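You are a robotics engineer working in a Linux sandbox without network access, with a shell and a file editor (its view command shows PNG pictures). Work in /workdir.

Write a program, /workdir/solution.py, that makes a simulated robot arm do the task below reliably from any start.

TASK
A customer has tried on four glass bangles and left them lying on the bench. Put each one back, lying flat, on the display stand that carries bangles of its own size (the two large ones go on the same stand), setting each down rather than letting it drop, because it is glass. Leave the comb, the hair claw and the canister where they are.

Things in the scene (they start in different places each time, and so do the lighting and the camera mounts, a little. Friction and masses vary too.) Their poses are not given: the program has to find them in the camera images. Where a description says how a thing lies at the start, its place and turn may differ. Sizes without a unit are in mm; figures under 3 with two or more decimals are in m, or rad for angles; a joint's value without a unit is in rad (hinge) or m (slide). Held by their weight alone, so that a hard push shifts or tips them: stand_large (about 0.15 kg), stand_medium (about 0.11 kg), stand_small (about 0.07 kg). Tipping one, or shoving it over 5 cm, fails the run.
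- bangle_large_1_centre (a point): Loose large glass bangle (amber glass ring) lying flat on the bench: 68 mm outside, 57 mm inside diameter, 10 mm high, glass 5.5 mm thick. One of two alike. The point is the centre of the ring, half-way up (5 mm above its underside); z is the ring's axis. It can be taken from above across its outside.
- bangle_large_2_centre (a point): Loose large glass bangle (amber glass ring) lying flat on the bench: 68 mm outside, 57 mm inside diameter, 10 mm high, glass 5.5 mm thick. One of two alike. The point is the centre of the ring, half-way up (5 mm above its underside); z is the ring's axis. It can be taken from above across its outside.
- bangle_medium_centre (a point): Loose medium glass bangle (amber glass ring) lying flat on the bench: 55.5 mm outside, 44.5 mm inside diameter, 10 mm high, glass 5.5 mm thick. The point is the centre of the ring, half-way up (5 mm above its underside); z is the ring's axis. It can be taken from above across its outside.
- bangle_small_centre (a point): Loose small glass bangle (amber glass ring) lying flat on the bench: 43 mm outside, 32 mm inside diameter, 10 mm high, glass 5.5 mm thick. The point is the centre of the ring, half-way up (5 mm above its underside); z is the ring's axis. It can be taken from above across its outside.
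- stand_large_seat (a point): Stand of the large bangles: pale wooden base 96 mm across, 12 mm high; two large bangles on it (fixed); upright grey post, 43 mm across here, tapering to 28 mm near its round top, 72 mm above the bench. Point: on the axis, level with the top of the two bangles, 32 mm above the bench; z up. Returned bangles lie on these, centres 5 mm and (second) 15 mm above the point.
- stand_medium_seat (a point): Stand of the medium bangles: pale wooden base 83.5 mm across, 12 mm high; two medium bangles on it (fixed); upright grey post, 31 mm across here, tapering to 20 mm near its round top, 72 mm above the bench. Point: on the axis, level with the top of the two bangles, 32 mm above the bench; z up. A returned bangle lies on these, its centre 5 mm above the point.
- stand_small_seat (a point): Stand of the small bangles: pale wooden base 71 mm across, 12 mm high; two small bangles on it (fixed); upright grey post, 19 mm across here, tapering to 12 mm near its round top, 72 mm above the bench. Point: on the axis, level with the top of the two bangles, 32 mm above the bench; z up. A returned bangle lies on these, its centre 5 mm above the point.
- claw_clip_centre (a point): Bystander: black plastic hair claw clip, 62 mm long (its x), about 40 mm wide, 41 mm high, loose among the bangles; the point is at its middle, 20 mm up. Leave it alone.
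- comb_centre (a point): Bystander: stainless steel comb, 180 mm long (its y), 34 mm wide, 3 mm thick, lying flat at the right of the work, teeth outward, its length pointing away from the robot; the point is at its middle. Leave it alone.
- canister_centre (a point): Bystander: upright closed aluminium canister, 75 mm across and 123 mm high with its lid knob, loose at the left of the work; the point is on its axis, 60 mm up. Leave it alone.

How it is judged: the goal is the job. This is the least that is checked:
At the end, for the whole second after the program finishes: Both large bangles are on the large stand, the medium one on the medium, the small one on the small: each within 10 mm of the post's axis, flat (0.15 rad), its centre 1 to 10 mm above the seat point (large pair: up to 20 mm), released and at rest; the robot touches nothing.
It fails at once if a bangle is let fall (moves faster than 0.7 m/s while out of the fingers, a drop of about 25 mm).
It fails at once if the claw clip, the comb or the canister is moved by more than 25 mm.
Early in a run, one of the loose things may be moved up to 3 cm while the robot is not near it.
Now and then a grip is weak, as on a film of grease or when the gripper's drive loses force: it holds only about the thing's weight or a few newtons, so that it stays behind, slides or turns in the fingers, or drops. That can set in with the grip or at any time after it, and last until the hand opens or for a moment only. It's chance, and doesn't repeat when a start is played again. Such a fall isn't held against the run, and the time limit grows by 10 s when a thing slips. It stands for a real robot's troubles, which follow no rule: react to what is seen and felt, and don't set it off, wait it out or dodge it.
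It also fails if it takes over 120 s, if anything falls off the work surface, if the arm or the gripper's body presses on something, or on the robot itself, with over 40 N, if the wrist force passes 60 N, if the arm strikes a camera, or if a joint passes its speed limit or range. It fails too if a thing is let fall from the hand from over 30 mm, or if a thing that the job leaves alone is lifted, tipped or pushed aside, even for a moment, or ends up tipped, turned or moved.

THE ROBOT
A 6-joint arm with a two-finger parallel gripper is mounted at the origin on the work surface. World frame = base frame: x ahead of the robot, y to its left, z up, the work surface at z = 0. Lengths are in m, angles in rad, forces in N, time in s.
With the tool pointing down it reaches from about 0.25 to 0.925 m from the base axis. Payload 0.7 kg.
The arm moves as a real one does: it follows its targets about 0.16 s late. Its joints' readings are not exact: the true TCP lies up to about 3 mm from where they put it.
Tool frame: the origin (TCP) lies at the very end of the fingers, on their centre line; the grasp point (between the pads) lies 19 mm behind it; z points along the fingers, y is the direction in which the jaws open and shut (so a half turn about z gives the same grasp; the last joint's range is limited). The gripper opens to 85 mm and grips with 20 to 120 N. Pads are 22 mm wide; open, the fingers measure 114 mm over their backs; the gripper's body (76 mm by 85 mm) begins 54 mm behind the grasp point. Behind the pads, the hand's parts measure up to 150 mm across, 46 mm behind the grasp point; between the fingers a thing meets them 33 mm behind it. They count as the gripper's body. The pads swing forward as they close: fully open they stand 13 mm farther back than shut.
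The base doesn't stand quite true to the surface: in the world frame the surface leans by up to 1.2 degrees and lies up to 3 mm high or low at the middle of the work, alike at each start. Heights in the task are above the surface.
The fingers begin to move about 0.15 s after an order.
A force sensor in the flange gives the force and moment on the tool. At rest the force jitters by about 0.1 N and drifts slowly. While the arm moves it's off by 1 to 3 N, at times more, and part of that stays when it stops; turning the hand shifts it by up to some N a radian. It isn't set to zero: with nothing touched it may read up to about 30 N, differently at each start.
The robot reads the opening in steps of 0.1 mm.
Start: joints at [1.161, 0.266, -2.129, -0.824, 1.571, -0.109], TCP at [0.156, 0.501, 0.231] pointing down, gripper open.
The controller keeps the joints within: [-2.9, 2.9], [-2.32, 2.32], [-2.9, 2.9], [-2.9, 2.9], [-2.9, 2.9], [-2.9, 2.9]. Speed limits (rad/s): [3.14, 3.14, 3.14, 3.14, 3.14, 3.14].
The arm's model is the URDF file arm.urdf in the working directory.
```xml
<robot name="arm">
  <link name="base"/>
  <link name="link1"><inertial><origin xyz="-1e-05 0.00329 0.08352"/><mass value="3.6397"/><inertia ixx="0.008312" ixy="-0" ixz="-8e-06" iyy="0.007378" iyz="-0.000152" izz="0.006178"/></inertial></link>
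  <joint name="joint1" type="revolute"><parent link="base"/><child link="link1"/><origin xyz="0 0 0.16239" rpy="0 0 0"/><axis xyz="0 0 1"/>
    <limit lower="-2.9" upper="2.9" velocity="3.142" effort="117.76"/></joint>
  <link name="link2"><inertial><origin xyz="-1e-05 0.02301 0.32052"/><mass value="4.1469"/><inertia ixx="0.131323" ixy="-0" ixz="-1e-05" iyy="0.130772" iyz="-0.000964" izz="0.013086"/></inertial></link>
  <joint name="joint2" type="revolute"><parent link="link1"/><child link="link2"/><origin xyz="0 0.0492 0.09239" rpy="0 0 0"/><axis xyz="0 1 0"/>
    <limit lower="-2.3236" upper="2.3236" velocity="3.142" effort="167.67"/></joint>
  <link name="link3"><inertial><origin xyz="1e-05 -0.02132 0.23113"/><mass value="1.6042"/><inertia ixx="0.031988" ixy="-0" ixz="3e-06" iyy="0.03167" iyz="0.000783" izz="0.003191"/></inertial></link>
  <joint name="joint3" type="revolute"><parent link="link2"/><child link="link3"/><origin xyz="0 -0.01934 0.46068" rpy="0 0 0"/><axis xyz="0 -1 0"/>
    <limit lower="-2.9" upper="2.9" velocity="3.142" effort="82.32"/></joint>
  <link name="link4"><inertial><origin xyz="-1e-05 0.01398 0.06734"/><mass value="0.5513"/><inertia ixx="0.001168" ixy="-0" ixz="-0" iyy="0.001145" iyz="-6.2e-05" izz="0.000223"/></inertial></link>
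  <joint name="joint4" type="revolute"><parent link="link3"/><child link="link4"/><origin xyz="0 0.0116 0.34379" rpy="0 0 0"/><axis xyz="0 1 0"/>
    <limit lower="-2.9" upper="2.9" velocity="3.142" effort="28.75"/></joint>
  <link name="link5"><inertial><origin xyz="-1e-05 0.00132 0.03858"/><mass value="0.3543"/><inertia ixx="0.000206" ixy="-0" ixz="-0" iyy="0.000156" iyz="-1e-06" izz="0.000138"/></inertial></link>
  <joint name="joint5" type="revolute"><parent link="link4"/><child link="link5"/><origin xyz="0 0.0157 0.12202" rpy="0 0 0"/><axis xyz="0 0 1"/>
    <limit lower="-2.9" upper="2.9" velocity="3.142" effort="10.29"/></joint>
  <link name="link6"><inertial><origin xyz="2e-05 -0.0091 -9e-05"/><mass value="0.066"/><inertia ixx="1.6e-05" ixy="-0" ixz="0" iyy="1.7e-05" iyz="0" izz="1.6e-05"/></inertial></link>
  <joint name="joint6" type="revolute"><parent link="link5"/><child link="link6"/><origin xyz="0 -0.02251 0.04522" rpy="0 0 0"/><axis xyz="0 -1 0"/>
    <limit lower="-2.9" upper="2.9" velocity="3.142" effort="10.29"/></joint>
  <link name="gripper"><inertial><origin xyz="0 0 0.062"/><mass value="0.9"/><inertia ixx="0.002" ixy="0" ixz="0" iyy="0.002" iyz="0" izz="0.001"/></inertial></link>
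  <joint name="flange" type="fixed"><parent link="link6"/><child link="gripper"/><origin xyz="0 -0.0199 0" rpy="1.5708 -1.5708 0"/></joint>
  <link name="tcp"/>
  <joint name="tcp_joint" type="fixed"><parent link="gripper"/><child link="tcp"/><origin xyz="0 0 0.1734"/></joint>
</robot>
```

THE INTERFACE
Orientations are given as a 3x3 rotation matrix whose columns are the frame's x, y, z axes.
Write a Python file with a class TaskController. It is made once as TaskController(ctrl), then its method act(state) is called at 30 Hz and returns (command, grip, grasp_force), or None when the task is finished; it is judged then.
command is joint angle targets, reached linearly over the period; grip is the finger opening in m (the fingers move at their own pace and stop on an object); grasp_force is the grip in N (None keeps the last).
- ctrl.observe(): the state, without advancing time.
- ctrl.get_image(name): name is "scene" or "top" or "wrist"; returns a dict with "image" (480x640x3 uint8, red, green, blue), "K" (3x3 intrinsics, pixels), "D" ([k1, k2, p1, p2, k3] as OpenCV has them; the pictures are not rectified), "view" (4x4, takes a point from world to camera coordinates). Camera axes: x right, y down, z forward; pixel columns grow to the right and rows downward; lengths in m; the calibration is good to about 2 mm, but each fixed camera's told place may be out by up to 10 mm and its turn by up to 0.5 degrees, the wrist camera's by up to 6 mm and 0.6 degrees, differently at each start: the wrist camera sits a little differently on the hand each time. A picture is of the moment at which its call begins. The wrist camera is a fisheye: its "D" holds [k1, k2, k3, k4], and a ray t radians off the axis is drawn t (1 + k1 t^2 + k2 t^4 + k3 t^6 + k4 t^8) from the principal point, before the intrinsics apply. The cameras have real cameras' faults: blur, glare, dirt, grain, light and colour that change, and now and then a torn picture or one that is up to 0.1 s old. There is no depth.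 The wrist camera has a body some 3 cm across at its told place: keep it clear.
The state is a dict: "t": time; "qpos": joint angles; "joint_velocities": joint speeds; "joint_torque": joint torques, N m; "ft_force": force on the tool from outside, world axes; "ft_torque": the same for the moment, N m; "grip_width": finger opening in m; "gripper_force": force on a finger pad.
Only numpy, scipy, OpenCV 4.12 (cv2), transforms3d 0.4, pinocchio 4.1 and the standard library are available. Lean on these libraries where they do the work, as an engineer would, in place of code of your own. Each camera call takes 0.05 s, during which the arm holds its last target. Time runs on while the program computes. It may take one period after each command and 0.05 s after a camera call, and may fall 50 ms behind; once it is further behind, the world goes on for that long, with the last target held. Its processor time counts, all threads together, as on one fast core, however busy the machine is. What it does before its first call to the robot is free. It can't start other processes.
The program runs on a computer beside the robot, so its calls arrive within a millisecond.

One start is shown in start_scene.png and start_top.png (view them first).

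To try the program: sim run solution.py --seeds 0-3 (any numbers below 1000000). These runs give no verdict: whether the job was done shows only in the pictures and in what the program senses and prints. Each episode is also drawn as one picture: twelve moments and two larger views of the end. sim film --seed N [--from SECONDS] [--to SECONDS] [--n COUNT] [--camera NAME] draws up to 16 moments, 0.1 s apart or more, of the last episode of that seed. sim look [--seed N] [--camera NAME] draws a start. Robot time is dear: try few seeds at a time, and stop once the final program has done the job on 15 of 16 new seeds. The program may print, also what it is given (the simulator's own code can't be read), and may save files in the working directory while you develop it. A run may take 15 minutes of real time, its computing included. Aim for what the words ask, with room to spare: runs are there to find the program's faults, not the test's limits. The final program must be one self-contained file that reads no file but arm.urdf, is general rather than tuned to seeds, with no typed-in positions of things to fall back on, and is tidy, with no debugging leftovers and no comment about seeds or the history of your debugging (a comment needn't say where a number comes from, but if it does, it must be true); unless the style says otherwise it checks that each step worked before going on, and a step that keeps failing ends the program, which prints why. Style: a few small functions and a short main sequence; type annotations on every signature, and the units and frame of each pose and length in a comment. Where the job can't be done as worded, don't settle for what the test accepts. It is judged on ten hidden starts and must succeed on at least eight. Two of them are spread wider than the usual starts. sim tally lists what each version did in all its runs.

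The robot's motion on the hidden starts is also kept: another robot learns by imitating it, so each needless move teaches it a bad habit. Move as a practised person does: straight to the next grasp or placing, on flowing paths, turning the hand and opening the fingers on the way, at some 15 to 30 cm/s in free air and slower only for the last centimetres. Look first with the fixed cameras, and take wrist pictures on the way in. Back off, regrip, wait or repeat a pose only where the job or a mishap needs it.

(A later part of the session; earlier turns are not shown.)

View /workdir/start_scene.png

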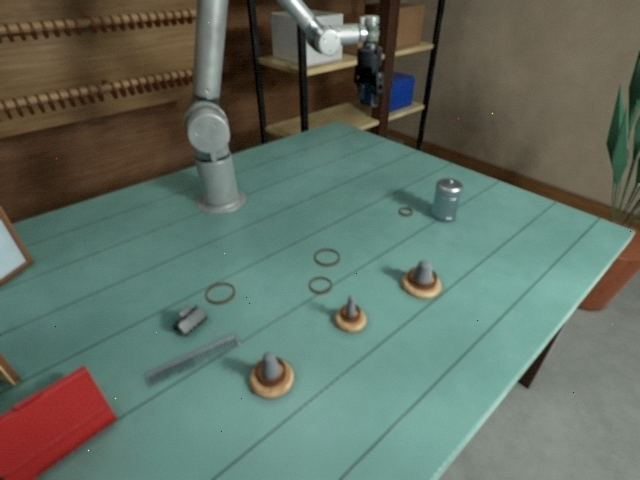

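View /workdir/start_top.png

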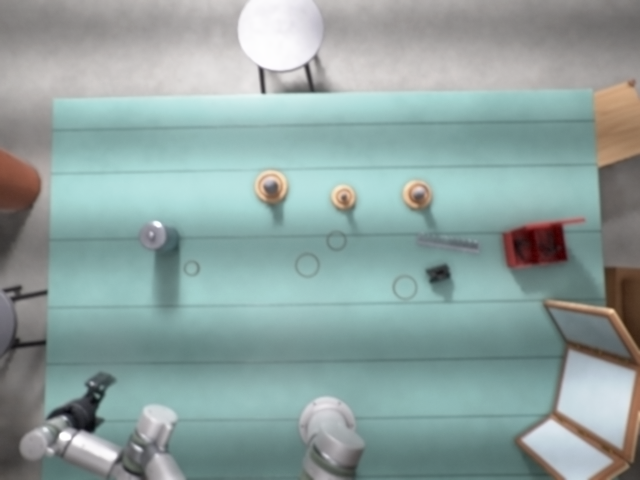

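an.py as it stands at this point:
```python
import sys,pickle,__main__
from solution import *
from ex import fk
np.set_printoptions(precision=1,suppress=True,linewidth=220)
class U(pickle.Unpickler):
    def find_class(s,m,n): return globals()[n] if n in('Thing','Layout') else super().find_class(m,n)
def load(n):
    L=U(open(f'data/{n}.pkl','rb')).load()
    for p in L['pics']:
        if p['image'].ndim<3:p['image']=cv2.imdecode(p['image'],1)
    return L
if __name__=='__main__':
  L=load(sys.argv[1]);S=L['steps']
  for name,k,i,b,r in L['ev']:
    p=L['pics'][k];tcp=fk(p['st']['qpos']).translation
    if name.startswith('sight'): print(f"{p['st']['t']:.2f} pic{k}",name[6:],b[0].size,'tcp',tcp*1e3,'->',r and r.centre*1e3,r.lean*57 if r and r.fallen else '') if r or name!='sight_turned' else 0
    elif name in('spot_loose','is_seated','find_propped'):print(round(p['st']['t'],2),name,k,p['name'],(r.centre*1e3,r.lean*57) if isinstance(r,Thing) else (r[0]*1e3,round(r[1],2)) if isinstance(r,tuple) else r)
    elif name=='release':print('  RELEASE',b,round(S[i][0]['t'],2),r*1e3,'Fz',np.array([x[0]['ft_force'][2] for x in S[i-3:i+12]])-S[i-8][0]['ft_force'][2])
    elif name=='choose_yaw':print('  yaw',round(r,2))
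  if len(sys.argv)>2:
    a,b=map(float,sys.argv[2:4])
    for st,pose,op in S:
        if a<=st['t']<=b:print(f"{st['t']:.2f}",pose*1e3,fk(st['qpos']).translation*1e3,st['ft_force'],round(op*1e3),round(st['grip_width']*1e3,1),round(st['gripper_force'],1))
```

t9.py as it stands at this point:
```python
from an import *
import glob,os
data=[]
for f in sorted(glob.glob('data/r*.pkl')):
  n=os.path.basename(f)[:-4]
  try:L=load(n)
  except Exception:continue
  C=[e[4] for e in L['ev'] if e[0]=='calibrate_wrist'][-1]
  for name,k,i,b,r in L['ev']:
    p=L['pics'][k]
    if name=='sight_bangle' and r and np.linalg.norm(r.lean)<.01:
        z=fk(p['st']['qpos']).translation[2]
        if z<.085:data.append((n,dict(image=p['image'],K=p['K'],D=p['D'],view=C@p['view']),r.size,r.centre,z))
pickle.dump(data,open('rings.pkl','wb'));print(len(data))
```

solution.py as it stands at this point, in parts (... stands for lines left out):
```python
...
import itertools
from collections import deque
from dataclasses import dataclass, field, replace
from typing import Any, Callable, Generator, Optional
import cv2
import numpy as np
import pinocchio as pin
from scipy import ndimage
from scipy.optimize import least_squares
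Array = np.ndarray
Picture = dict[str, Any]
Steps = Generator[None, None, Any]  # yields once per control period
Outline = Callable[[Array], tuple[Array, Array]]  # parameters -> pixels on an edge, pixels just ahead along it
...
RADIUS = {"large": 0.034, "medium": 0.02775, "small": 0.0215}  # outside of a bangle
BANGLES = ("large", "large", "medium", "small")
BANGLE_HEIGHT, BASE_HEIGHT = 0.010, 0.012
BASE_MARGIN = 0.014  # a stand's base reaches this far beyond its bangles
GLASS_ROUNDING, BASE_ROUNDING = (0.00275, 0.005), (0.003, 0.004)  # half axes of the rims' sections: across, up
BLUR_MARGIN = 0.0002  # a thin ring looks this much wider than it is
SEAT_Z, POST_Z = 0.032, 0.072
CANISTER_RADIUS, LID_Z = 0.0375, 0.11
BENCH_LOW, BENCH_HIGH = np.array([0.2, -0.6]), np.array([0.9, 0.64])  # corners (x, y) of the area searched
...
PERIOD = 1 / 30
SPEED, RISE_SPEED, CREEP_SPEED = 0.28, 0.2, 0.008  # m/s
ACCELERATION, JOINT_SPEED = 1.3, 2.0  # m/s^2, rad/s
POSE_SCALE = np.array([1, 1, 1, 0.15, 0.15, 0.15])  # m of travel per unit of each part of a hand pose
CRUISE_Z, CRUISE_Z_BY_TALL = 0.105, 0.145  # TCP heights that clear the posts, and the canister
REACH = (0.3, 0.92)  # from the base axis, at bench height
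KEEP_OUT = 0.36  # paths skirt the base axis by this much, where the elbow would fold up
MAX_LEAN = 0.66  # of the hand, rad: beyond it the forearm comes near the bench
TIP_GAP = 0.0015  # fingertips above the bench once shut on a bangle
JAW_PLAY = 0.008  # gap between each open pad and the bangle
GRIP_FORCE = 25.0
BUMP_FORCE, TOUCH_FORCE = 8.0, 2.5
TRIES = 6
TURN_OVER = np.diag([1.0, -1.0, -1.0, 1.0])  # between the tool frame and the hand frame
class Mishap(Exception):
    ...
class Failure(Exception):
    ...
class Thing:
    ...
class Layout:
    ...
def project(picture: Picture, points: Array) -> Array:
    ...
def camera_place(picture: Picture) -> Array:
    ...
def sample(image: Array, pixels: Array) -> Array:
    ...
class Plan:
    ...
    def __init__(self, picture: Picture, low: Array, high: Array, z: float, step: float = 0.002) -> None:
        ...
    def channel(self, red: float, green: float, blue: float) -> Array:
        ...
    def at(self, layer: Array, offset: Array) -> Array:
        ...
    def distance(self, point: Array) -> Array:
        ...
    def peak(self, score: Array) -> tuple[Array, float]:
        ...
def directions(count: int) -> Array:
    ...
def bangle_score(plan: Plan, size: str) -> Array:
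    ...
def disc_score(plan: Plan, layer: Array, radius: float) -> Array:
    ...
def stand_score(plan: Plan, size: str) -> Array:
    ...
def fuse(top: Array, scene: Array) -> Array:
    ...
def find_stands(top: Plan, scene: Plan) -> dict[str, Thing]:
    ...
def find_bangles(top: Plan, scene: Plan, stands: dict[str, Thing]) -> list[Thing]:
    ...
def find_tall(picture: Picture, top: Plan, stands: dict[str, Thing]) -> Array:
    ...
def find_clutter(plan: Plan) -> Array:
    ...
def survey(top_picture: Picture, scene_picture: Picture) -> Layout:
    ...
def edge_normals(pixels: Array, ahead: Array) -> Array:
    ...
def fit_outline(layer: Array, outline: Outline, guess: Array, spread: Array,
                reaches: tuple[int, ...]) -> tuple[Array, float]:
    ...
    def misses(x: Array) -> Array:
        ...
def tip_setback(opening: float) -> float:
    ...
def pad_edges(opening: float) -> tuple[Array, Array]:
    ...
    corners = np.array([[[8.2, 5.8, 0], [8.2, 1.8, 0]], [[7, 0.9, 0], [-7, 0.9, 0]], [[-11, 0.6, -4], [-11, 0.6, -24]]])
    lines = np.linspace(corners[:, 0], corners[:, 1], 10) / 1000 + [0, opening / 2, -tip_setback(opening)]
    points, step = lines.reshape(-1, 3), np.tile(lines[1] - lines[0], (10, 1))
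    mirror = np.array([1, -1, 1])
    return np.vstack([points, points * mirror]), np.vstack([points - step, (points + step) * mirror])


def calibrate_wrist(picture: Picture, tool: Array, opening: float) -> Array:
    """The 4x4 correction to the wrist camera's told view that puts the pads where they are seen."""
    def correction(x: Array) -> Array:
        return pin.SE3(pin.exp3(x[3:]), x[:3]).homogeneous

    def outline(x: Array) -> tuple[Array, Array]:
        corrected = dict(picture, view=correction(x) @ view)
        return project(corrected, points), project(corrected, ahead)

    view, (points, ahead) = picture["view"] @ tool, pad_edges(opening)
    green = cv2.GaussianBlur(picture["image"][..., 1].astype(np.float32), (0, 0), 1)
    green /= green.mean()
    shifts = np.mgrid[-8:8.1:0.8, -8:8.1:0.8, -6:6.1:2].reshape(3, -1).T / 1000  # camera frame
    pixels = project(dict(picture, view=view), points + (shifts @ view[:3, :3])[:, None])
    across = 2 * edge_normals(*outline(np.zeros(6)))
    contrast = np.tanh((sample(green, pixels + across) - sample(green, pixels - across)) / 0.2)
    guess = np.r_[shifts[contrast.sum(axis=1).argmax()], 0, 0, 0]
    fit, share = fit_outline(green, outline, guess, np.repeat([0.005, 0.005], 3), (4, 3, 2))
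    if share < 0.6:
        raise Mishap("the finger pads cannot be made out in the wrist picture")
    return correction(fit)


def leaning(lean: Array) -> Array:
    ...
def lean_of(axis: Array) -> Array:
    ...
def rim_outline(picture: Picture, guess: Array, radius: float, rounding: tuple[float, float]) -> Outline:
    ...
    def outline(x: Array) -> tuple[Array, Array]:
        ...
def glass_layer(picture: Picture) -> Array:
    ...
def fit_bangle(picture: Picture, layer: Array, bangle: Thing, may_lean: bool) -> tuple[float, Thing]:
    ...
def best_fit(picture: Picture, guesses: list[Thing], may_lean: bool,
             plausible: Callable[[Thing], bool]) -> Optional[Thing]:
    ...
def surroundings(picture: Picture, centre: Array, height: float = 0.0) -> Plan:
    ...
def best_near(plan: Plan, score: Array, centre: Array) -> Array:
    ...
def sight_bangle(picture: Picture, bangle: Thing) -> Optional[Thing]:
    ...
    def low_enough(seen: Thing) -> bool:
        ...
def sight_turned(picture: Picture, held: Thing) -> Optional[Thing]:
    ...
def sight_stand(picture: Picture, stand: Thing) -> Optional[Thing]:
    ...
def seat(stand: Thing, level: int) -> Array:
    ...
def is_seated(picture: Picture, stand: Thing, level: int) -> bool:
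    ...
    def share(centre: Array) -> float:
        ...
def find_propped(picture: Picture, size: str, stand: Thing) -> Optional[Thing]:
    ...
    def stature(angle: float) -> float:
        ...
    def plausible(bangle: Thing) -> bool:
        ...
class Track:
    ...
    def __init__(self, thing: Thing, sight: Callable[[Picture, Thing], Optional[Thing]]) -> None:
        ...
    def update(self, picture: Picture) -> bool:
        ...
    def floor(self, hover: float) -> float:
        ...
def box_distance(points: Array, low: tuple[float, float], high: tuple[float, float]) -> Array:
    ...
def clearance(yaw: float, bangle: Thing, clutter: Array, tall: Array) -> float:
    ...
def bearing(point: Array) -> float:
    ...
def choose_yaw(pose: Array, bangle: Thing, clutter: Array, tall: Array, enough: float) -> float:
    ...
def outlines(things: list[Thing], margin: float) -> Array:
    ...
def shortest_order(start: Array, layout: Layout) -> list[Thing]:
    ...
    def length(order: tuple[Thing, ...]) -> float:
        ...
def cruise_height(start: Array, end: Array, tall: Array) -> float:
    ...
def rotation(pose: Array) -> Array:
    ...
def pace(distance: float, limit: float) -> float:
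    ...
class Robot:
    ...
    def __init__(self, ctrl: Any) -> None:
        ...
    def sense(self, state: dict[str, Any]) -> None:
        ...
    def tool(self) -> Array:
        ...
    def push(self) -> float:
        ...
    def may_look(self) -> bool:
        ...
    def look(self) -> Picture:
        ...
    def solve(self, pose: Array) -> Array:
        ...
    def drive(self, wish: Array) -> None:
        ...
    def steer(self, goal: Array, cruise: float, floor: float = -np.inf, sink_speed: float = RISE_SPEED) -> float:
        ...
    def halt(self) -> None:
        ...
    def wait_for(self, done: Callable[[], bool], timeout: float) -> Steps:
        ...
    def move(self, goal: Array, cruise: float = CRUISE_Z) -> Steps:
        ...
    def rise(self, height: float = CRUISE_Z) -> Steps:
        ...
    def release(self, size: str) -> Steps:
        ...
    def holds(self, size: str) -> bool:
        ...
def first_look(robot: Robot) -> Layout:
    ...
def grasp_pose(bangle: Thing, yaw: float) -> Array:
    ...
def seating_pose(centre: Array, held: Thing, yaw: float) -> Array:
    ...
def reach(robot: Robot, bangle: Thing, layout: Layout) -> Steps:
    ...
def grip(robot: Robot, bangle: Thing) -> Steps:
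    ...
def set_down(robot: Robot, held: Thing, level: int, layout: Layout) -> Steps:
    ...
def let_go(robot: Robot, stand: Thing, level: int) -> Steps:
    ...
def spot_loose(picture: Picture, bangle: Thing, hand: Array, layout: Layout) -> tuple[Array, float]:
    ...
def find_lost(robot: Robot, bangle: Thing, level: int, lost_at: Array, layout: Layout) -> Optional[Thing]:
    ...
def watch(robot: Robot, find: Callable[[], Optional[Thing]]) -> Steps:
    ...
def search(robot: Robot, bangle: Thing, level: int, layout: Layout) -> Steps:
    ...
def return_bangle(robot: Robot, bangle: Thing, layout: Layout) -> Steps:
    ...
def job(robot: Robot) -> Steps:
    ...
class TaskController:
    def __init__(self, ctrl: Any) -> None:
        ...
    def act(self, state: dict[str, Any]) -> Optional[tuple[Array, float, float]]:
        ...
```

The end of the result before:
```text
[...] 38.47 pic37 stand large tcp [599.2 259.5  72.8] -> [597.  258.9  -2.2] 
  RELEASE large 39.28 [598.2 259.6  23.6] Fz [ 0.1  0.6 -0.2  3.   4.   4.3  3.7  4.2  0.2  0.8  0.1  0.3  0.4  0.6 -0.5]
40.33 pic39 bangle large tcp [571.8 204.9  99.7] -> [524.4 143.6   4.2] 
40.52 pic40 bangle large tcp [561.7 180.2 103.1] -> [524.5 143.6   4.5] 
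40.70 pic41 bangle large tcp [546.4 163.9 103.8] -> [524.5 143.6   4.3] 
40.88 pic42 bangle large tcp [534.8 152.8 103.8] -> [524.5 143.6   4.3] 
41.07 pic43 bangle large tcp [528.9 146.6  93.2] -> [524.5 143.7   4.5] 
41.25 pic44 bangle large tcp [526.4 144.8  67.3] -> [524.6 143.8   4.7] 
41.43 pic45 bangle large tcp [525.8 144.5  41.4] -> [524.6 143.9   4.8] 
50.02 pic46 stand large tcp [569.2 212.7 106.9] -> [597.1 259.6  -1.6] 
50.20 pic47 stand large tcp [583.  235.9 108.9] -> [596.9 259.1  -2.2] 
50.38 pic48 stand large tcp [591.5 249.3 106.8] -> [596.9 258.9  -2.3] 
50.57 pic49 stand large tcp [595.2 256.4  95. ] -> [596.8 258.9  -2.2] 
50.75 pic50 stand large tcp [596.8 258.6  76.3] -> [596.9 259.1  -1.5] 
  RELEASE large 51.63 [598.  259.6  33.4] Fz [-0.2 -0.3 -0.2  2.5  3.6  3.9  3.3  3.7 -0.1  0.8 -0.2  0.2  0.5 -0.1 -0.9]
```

```bash
cd /workdir && cat > t15.py <<'E'
from an import *
for n in sys.argv[1:]:
  L=load(n);print(n)
  C=[e[4] for e in L['ev'] if e[0]=='calibrate_wrist'][-1]
  held={e[1]:e[3][0] for e in L['ev'] if e[0]=='sight_turned'}
  for i,p in enumerate(L['pics']):
    if p['name']!='wrist':continue
    T=fk(p['st']['qpos']).homogeneous;w=p['st']['grip_width']
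    try: c=calibrate_wrist(p,T,w);s=f"{c[:3,3]*1e3} {pin.log3(c[:3,:3])*57.3}"
    except Mishap as m: s='-'
    if i in held:
        q=dict(p,view=C@p['view']@T@TURN_OVER);h=held[i]
        sh,f=fit_bangle(q,glass_layer(q),h,False)
        s+=f" held {h.size} assumed {h.centre*1e3} seen {f.centre*1e3} above tip {(f.centre[2]-tip_setback(w))*1e3:.1f} {sh:.2f}"
    if i%2==0: print(i,round(w*1e3,1),s)
E
python3 t15.py r23113567 r23111800
```

```text
r23113567
0 85.4 [ 4.6 -1.3  1.2] [0.  0.2 0.5]
4 84.0 [ 4.4 -1.   1.5] [0.  0.2 0.3]
6 84.0 [ 4.6 -1.1  1.3] [0.  0.2 0.4]
8 84.0 [ 4.7 -1.2  0.9] [0.  0.1 0.5]
10 67.2 [ 4.9 -1.2  2.3] [0.  0.  0.4] held large assumed [-0.3  0.  11.2] seen [-0.1 -0.3 12.2] above tip 5.2 0.88
12 67.2 [ 4.9 -1.3  2. ] [ 0.  -0.   0.4] held large assumed [-0.3  0.  11.2] seen [ 0.1 -0.1 12.1] above tip 5.2 0.89
14 67.2 [ 5.  -1.3  1.8] [ 0.  -0.   0.4] held large assumed [-0.3  0.  11.2] seen [-0.  -0.1 11.9] above tip 5.0 0.86
16 77.5 [ 4.4 -1.5 -0.2] [-0.   0.3  0.6]
18 59.0 [ 4.7 -1.3  2.1] [0.  0.1 0.5]
20 59.0 [ 4.7 -1.3  1.9] [0.  0.2 0.5]
22 59.0 [ 4.8 -1.5  1.2] [-0.   0.   0.3]
24 42.0 [ 4.8 -1.1  3.6] [0.  0.1 0.3] held small assumed [ 0.  -0.   1.2] seen [ 0.9 -0.3  3.8] above tip 2.0 0.88
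26 42.0 [ 4.7 -1.2  3.1] [-0.   0.1  0.4] held small assumed [ 0.  -0.   1.2] seen [ 0.9 -0.1  3.8] above tip 2.0 0.89
28 71.5 [ 4.6 -1.2  1.6] [0.  0.1 0.5]
30 71.5 [ 4.6 -1.2  1.4] [0.  0.1 0.5]
32 71.5 [ 4.7 -1.2  1.1] [0.  0.1 0.5]
34 54.4 [ 4.9 -1.2  2.4] [-0.  -0.   0.2] held medium assumed [ 0.  -0.   4.3] seen [ 0.3 -0.3  5.5] above tip 1.6 0.91
36 54.4 [ 4.9 -1.2  2.1] [ 0.  -0.   0.2] held medium assumed [ 0.  -0.   4.3] seen [ 0.4 -0.2  5.7] above tip 1.8 0.84
38 54.4 [ 4.9 -1.3  2. ] [0.  0.  0.4] held medium assumed [ 0.  -0.   4.3] seen [ 0.7 -0.1  6.2] above tip 2.4 0.80
40 65.0 [ 4.5 -2.  -0.3] [-0.1  0.1  0.4]
42 84.0 [ 4.7 -1.2  1. ] [0.  0.1 0.5]
44 84.0 [ 4.7 -1.3  0.5] [0.  0.1 0.5]
46 66.9 [ 4.9 -1.4  1.8] [ 0.  -0.   0.4] held large assumed [ 0.2 -0.   8.6] seen [-0.2 -0.3  8.5] above tip 1.7 0.83
48 66.9 [ 4.9 -1.4  1.6] [ 0.  -0.   0.4] held large assumed [ 0.2 -0.   8.6] seen [ 0.3 -0.1  9.7] above tip 2.9 0.86
50 66.9 [ 4.9 -1.4  1.9] [-0.   0.   0.4] held large assumed [ 0.2 -0.   8.6] seen [ 0.3 -0.3  9.9] above tip 3.1 0.86
r23111800
0 85.4 [-1.6 -3.5  7.3] [0.1 0.  0. ]
4 71.5 [-1.6 -3.6  7.4] [0. 0. 0.]
6 71.5 [-3.8  0.5  0.7] [ 0.  -0.  -0.1]
8 71.5 [-1.9 -3.5  6.7] [-0.   0.  -0.1]
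10 54.5 [-1.6 -3.5  8.9] [0. 0. 0.] held medium assumed [-0.7  0.   8.6] seen [0.5 0.3 9.9] above tip 6.0 0.84
12 54.5 [-1.7 -3.6  8.5] [0.  0.  0.1] held medium assumed [-0.7  0.   8.6] seen [0.5 0.2 9.9] above tip 6.0 0.86
14 65.1 [-1.7 -3.9  5.9] [-0.1  0.  -0. ]
16 59.0 [-1.7 -3.6  8.3] [0. 0. 0.]
18 59.0 [-1.6 -3.6  8.3] [ 0. -0.  0.]
20 59.0 [-1.6 -3.7  7.5] [ 0. -0.  0.]
22 41.8 [-0.2 -5.6 -4.5] [-0.   0.1  0.1] held small assumed [-0.6  0.   5. ] seen [1.  0.  7.3] above tip 5.6 0.84
24 41.8 [-1.7 -3.5  9.9] [0.  0.  0.1] held small assumed [-0.6  0.   5. ] seen [0.7 0.1 7.1] above tip 5.3 0.88
26 52.4 [-1.8 -3.9  7.3] [-0.1  0.  -0.1]
28 84.0 [-1.6 -3.6  7.1] [0. 0. 0.]
30 84.0 [-1.6 -3.5  7. ] [0. 0. 0.]
32 84.0 [-1.8 -3.6  6.6] [ 0.  0. -0.]
34 67.2 [-1.5 -3.5  8.1] [ 0.  0. -0.] held large assumed [-1.1  0.  11.9] seen [ 0.2 -0.  13.1] above tip 6.2 0.84
36 67.2 [-1.6 -3.5  7.5] [ 0.   0.  -0.1] held large assumed [-1.1  0.  11.9] seen [ 0.4 -0.1 13.4] above tip 6.5 0.81
38 77.4 [-1.4 -3.9  6. ] [-0. -0.  0.]
40 84.0 [-1.5 -3.6  7.1] [ 0. -0.  0.]
42 84.0 [-1.5 -3.5  7.1] [0.1 0.  0. ]
44 84.0 [-1.6 -2.1  2.6] [0.1 0.  0. ]
46 67.2 [-1.5 -3.5  8.3] [ 0.  0. -0.] held large assumed [-0.8  0.  11.5] seen [ 0.5 -0.1 13.1] above tip 6.2 0.83
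48 67.2 [-1.6 -3.5  7.9] [ 0.   0.1 -0. ] held large assumed [-0.8  0.  11.5] seen [ 0.5  0.1 12.8] above tip 5.9 0.84
50 67.2 [-1.5 -3.7  7.5] [0. 0. 0.] held large assumed [-0.8  0.  11.5] seen [ 0.5  0.2 12.9] above tip 6.0 0.81
```

```bash
cd /workdir && cat > t16.py <<'E'
from an import *
out=[]
for n,idx in (('r23113567',(12,26)),('r23111800',(36,24))):
  L=load(n);row=[]
  C=[e[4] for e in L['ev'] if e[0]=='calibrate_wrist'][-1]
  held={e[1]:e[3][0] for e in L['ev'] if e[0]=='sight_turned'}
  for i in idx:
    p=L['pics'][i];T=fk(p['st']['qpos']).homogeneous;w=p['st']['grip_width']
    q=dict(p,view=C@p['view']@T@TURN_OVER);h=held[i]
    sh,f=fit_bangle(q,glass_layer(q),h,False);g=np.r_[f.centre,0,0]
    px=np.vstack([project(dict(p,view=C@p['view']@T),pad_edges(w)[0]),rim_outline(q,g,RADIUS[h.size]+BLUR_MARGIN,GLASS_ROUNDING)(g)[0]])
    im=cv2.resize(p['image'][...,::-1],None,fx=4,fy=4,interpolation=cv2.INTER_CUBIC)
    for k in px: cv2.circle(im,tuple(np.int32((k+.5)*4)),1,(0,0,255),-1)
    c=np.int32(px[60:].mean(0)*4);row.append(im[c[1]-380:c[1]+400,c[0]-470:c[0]+470])
    print(p['K'],p['D'])
  out.append(np.hstack(row))
cv2.imwrite('o.png',np.vstack(out))
E
python3 t16.py
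```

View /workdir/o.png

```text
[[419.3   0.  319.5]
 [  0.  419.  239.5]
 [  0.    0.    1. ]] [-0.  0.  0.  0.]
[[419.3   0.  319.5]
 [  0.  419.  239.5]
 [  0.    0.    1. ]] [-0.  0.  0.  0.]
[[419.3   0.  319.5]
 [  0.  419.  239.5]
 [  0.    0.    1. ]] [-0.  0.  0.  0.]
[[419.3   0.  319.5]
 [  0.  419.  239.5]
 [  0.    0.    1. ]] [-0.  0.  0.  0.]
```

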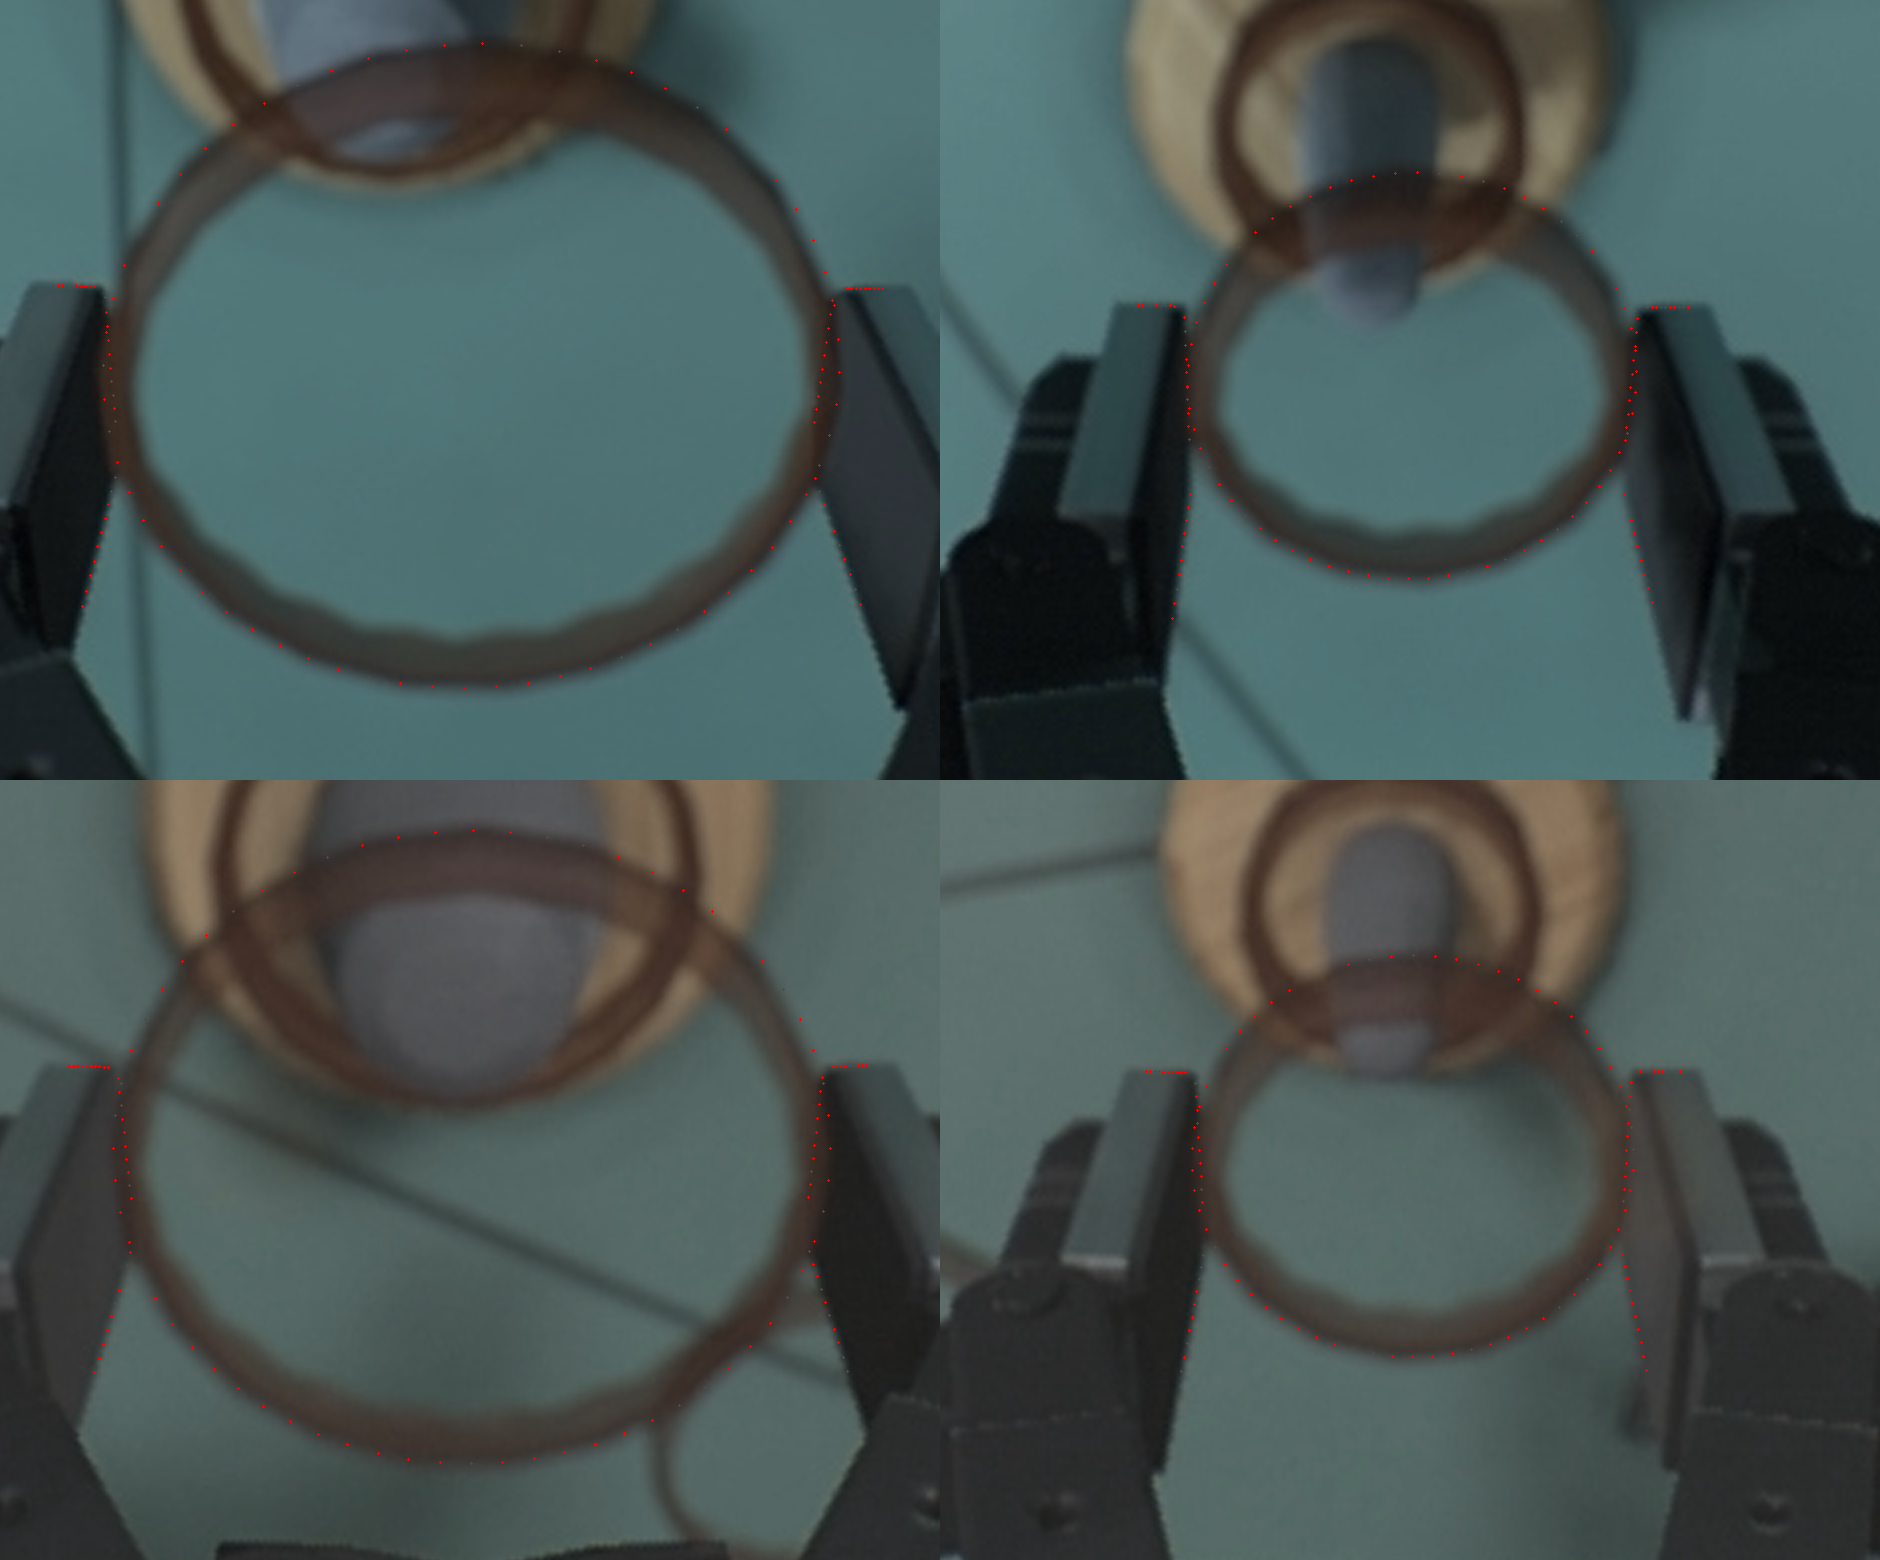

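```bash
cd /workdir && cat > t17.py <<'E'
from an import *
import solution,inspect,glob,time
src=inspect.getsource(calibrate_wrist).replace('-6:6.1:2','-6:10.1:2').replace('def calibrate_wrist','def cal2')
exec(src)
tot=np.zeros((2,3),int);F=[]
for f in sorted(glob.glob('data/r*.pkl'))[3:]:
    try:L=load(f[5:-4])
    except Exception: continue
    S=L['steps']
    for i in range(1,len(S)-20):
        if S[i][2]<S[i-1][2]-0.02 and S[i][1][2]<0.02:
            w=np.array([s[0]['grip_width'] for s in S[i:i+14]]);fz=np.array([s[0]['ft_force'][2] for s in S[i-9:i+14]])
            push=np.array([fz[k+9]-np.median(fz[k:k+10]) for k in range(14)])
            D=S[i][2]+0.012;F.append((push[w>D+.002].max(),push.max()))
    P=[p for p in L['pics'] if p['name']=='wrist' and p['st']['grip_width']>.0835 and fk(p['st']['qpos']).translation[2]>.09]
    for j,fn in enumerate((calibrate_wrist,cal2)):
        R=[]
        for p in P:
            try:R.append(fn(p,fk(p['st']['qpos']).homogeneous,p['st']['grip_width'])[:3,3]*1e3)
            except Mishap: tot[j,2]+=1
        R=np.array(R);d=np.linalg.norm(R-np.median(R,axis=0),axis=1);tot[j,0]+=len(R);tot[j,1]+=(d>1.5).sum()
        if (d>1.5).any():print(f,j,d[d>1.5],np.median(R,axis=0))
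print(tot);F=np.array(F);print(len(F),np.sort(F[:,0])[-12:],np.sort(F[:,1])[-25:])
L=load('r23111800');cv2.imwrite('o.png',np.hstack([L['pics'][i]['image'][...,::-1] for i in (6,22,44)]))
E
python3 t17.py
```

View /workdir/o.png

```text
data/r22660252.pkl 0 [1.8] [-4.7  2.8  2. ]
data/r22660252.pkl 1 [1.8] [-4.7  2.8  2. ]
data/r22723982.pkl 0 [7.1] [-0.5 -2.3  6.3]
data/r22723982.pkl 1 [7.1] [-0.5 -2.3  6.3]
data/r22836892.pkl 0 [ 1.7 15.1] [0.8 4.2 5.2]
data/r22836892.pkl 1 [ 1.7 15.1] [0.8 4.2 5.2]
data/r22899708.pkl 0 [2.3] [0.9 3.  2.1]
data/r22899708.pkl 1 [2.3] [0.9 3.  2.1]
data/r22901108.pkl 0 [5.1 4.6] [-1.7  4.1 -0. ]
data/r22901108.pkl 1 [5.1 4.6] [-1.7  4.1 -0. ]
[[288   7   1]
 [288   7   1]]
113 [0.6 0.6 0.7 0.7 0.7 0.7 0.7 0.8 0.8 0.8 0.9 1. ] [ 8.   8.1  8.1  8.1  8.2  8.2  8.2  8.3  8.3  8.4  8.4  8.5  8.6  8.7  8.8  8.8  9.   9.   9.2  9.4  9.5 10.1 10.6 10.8 11.3]
```

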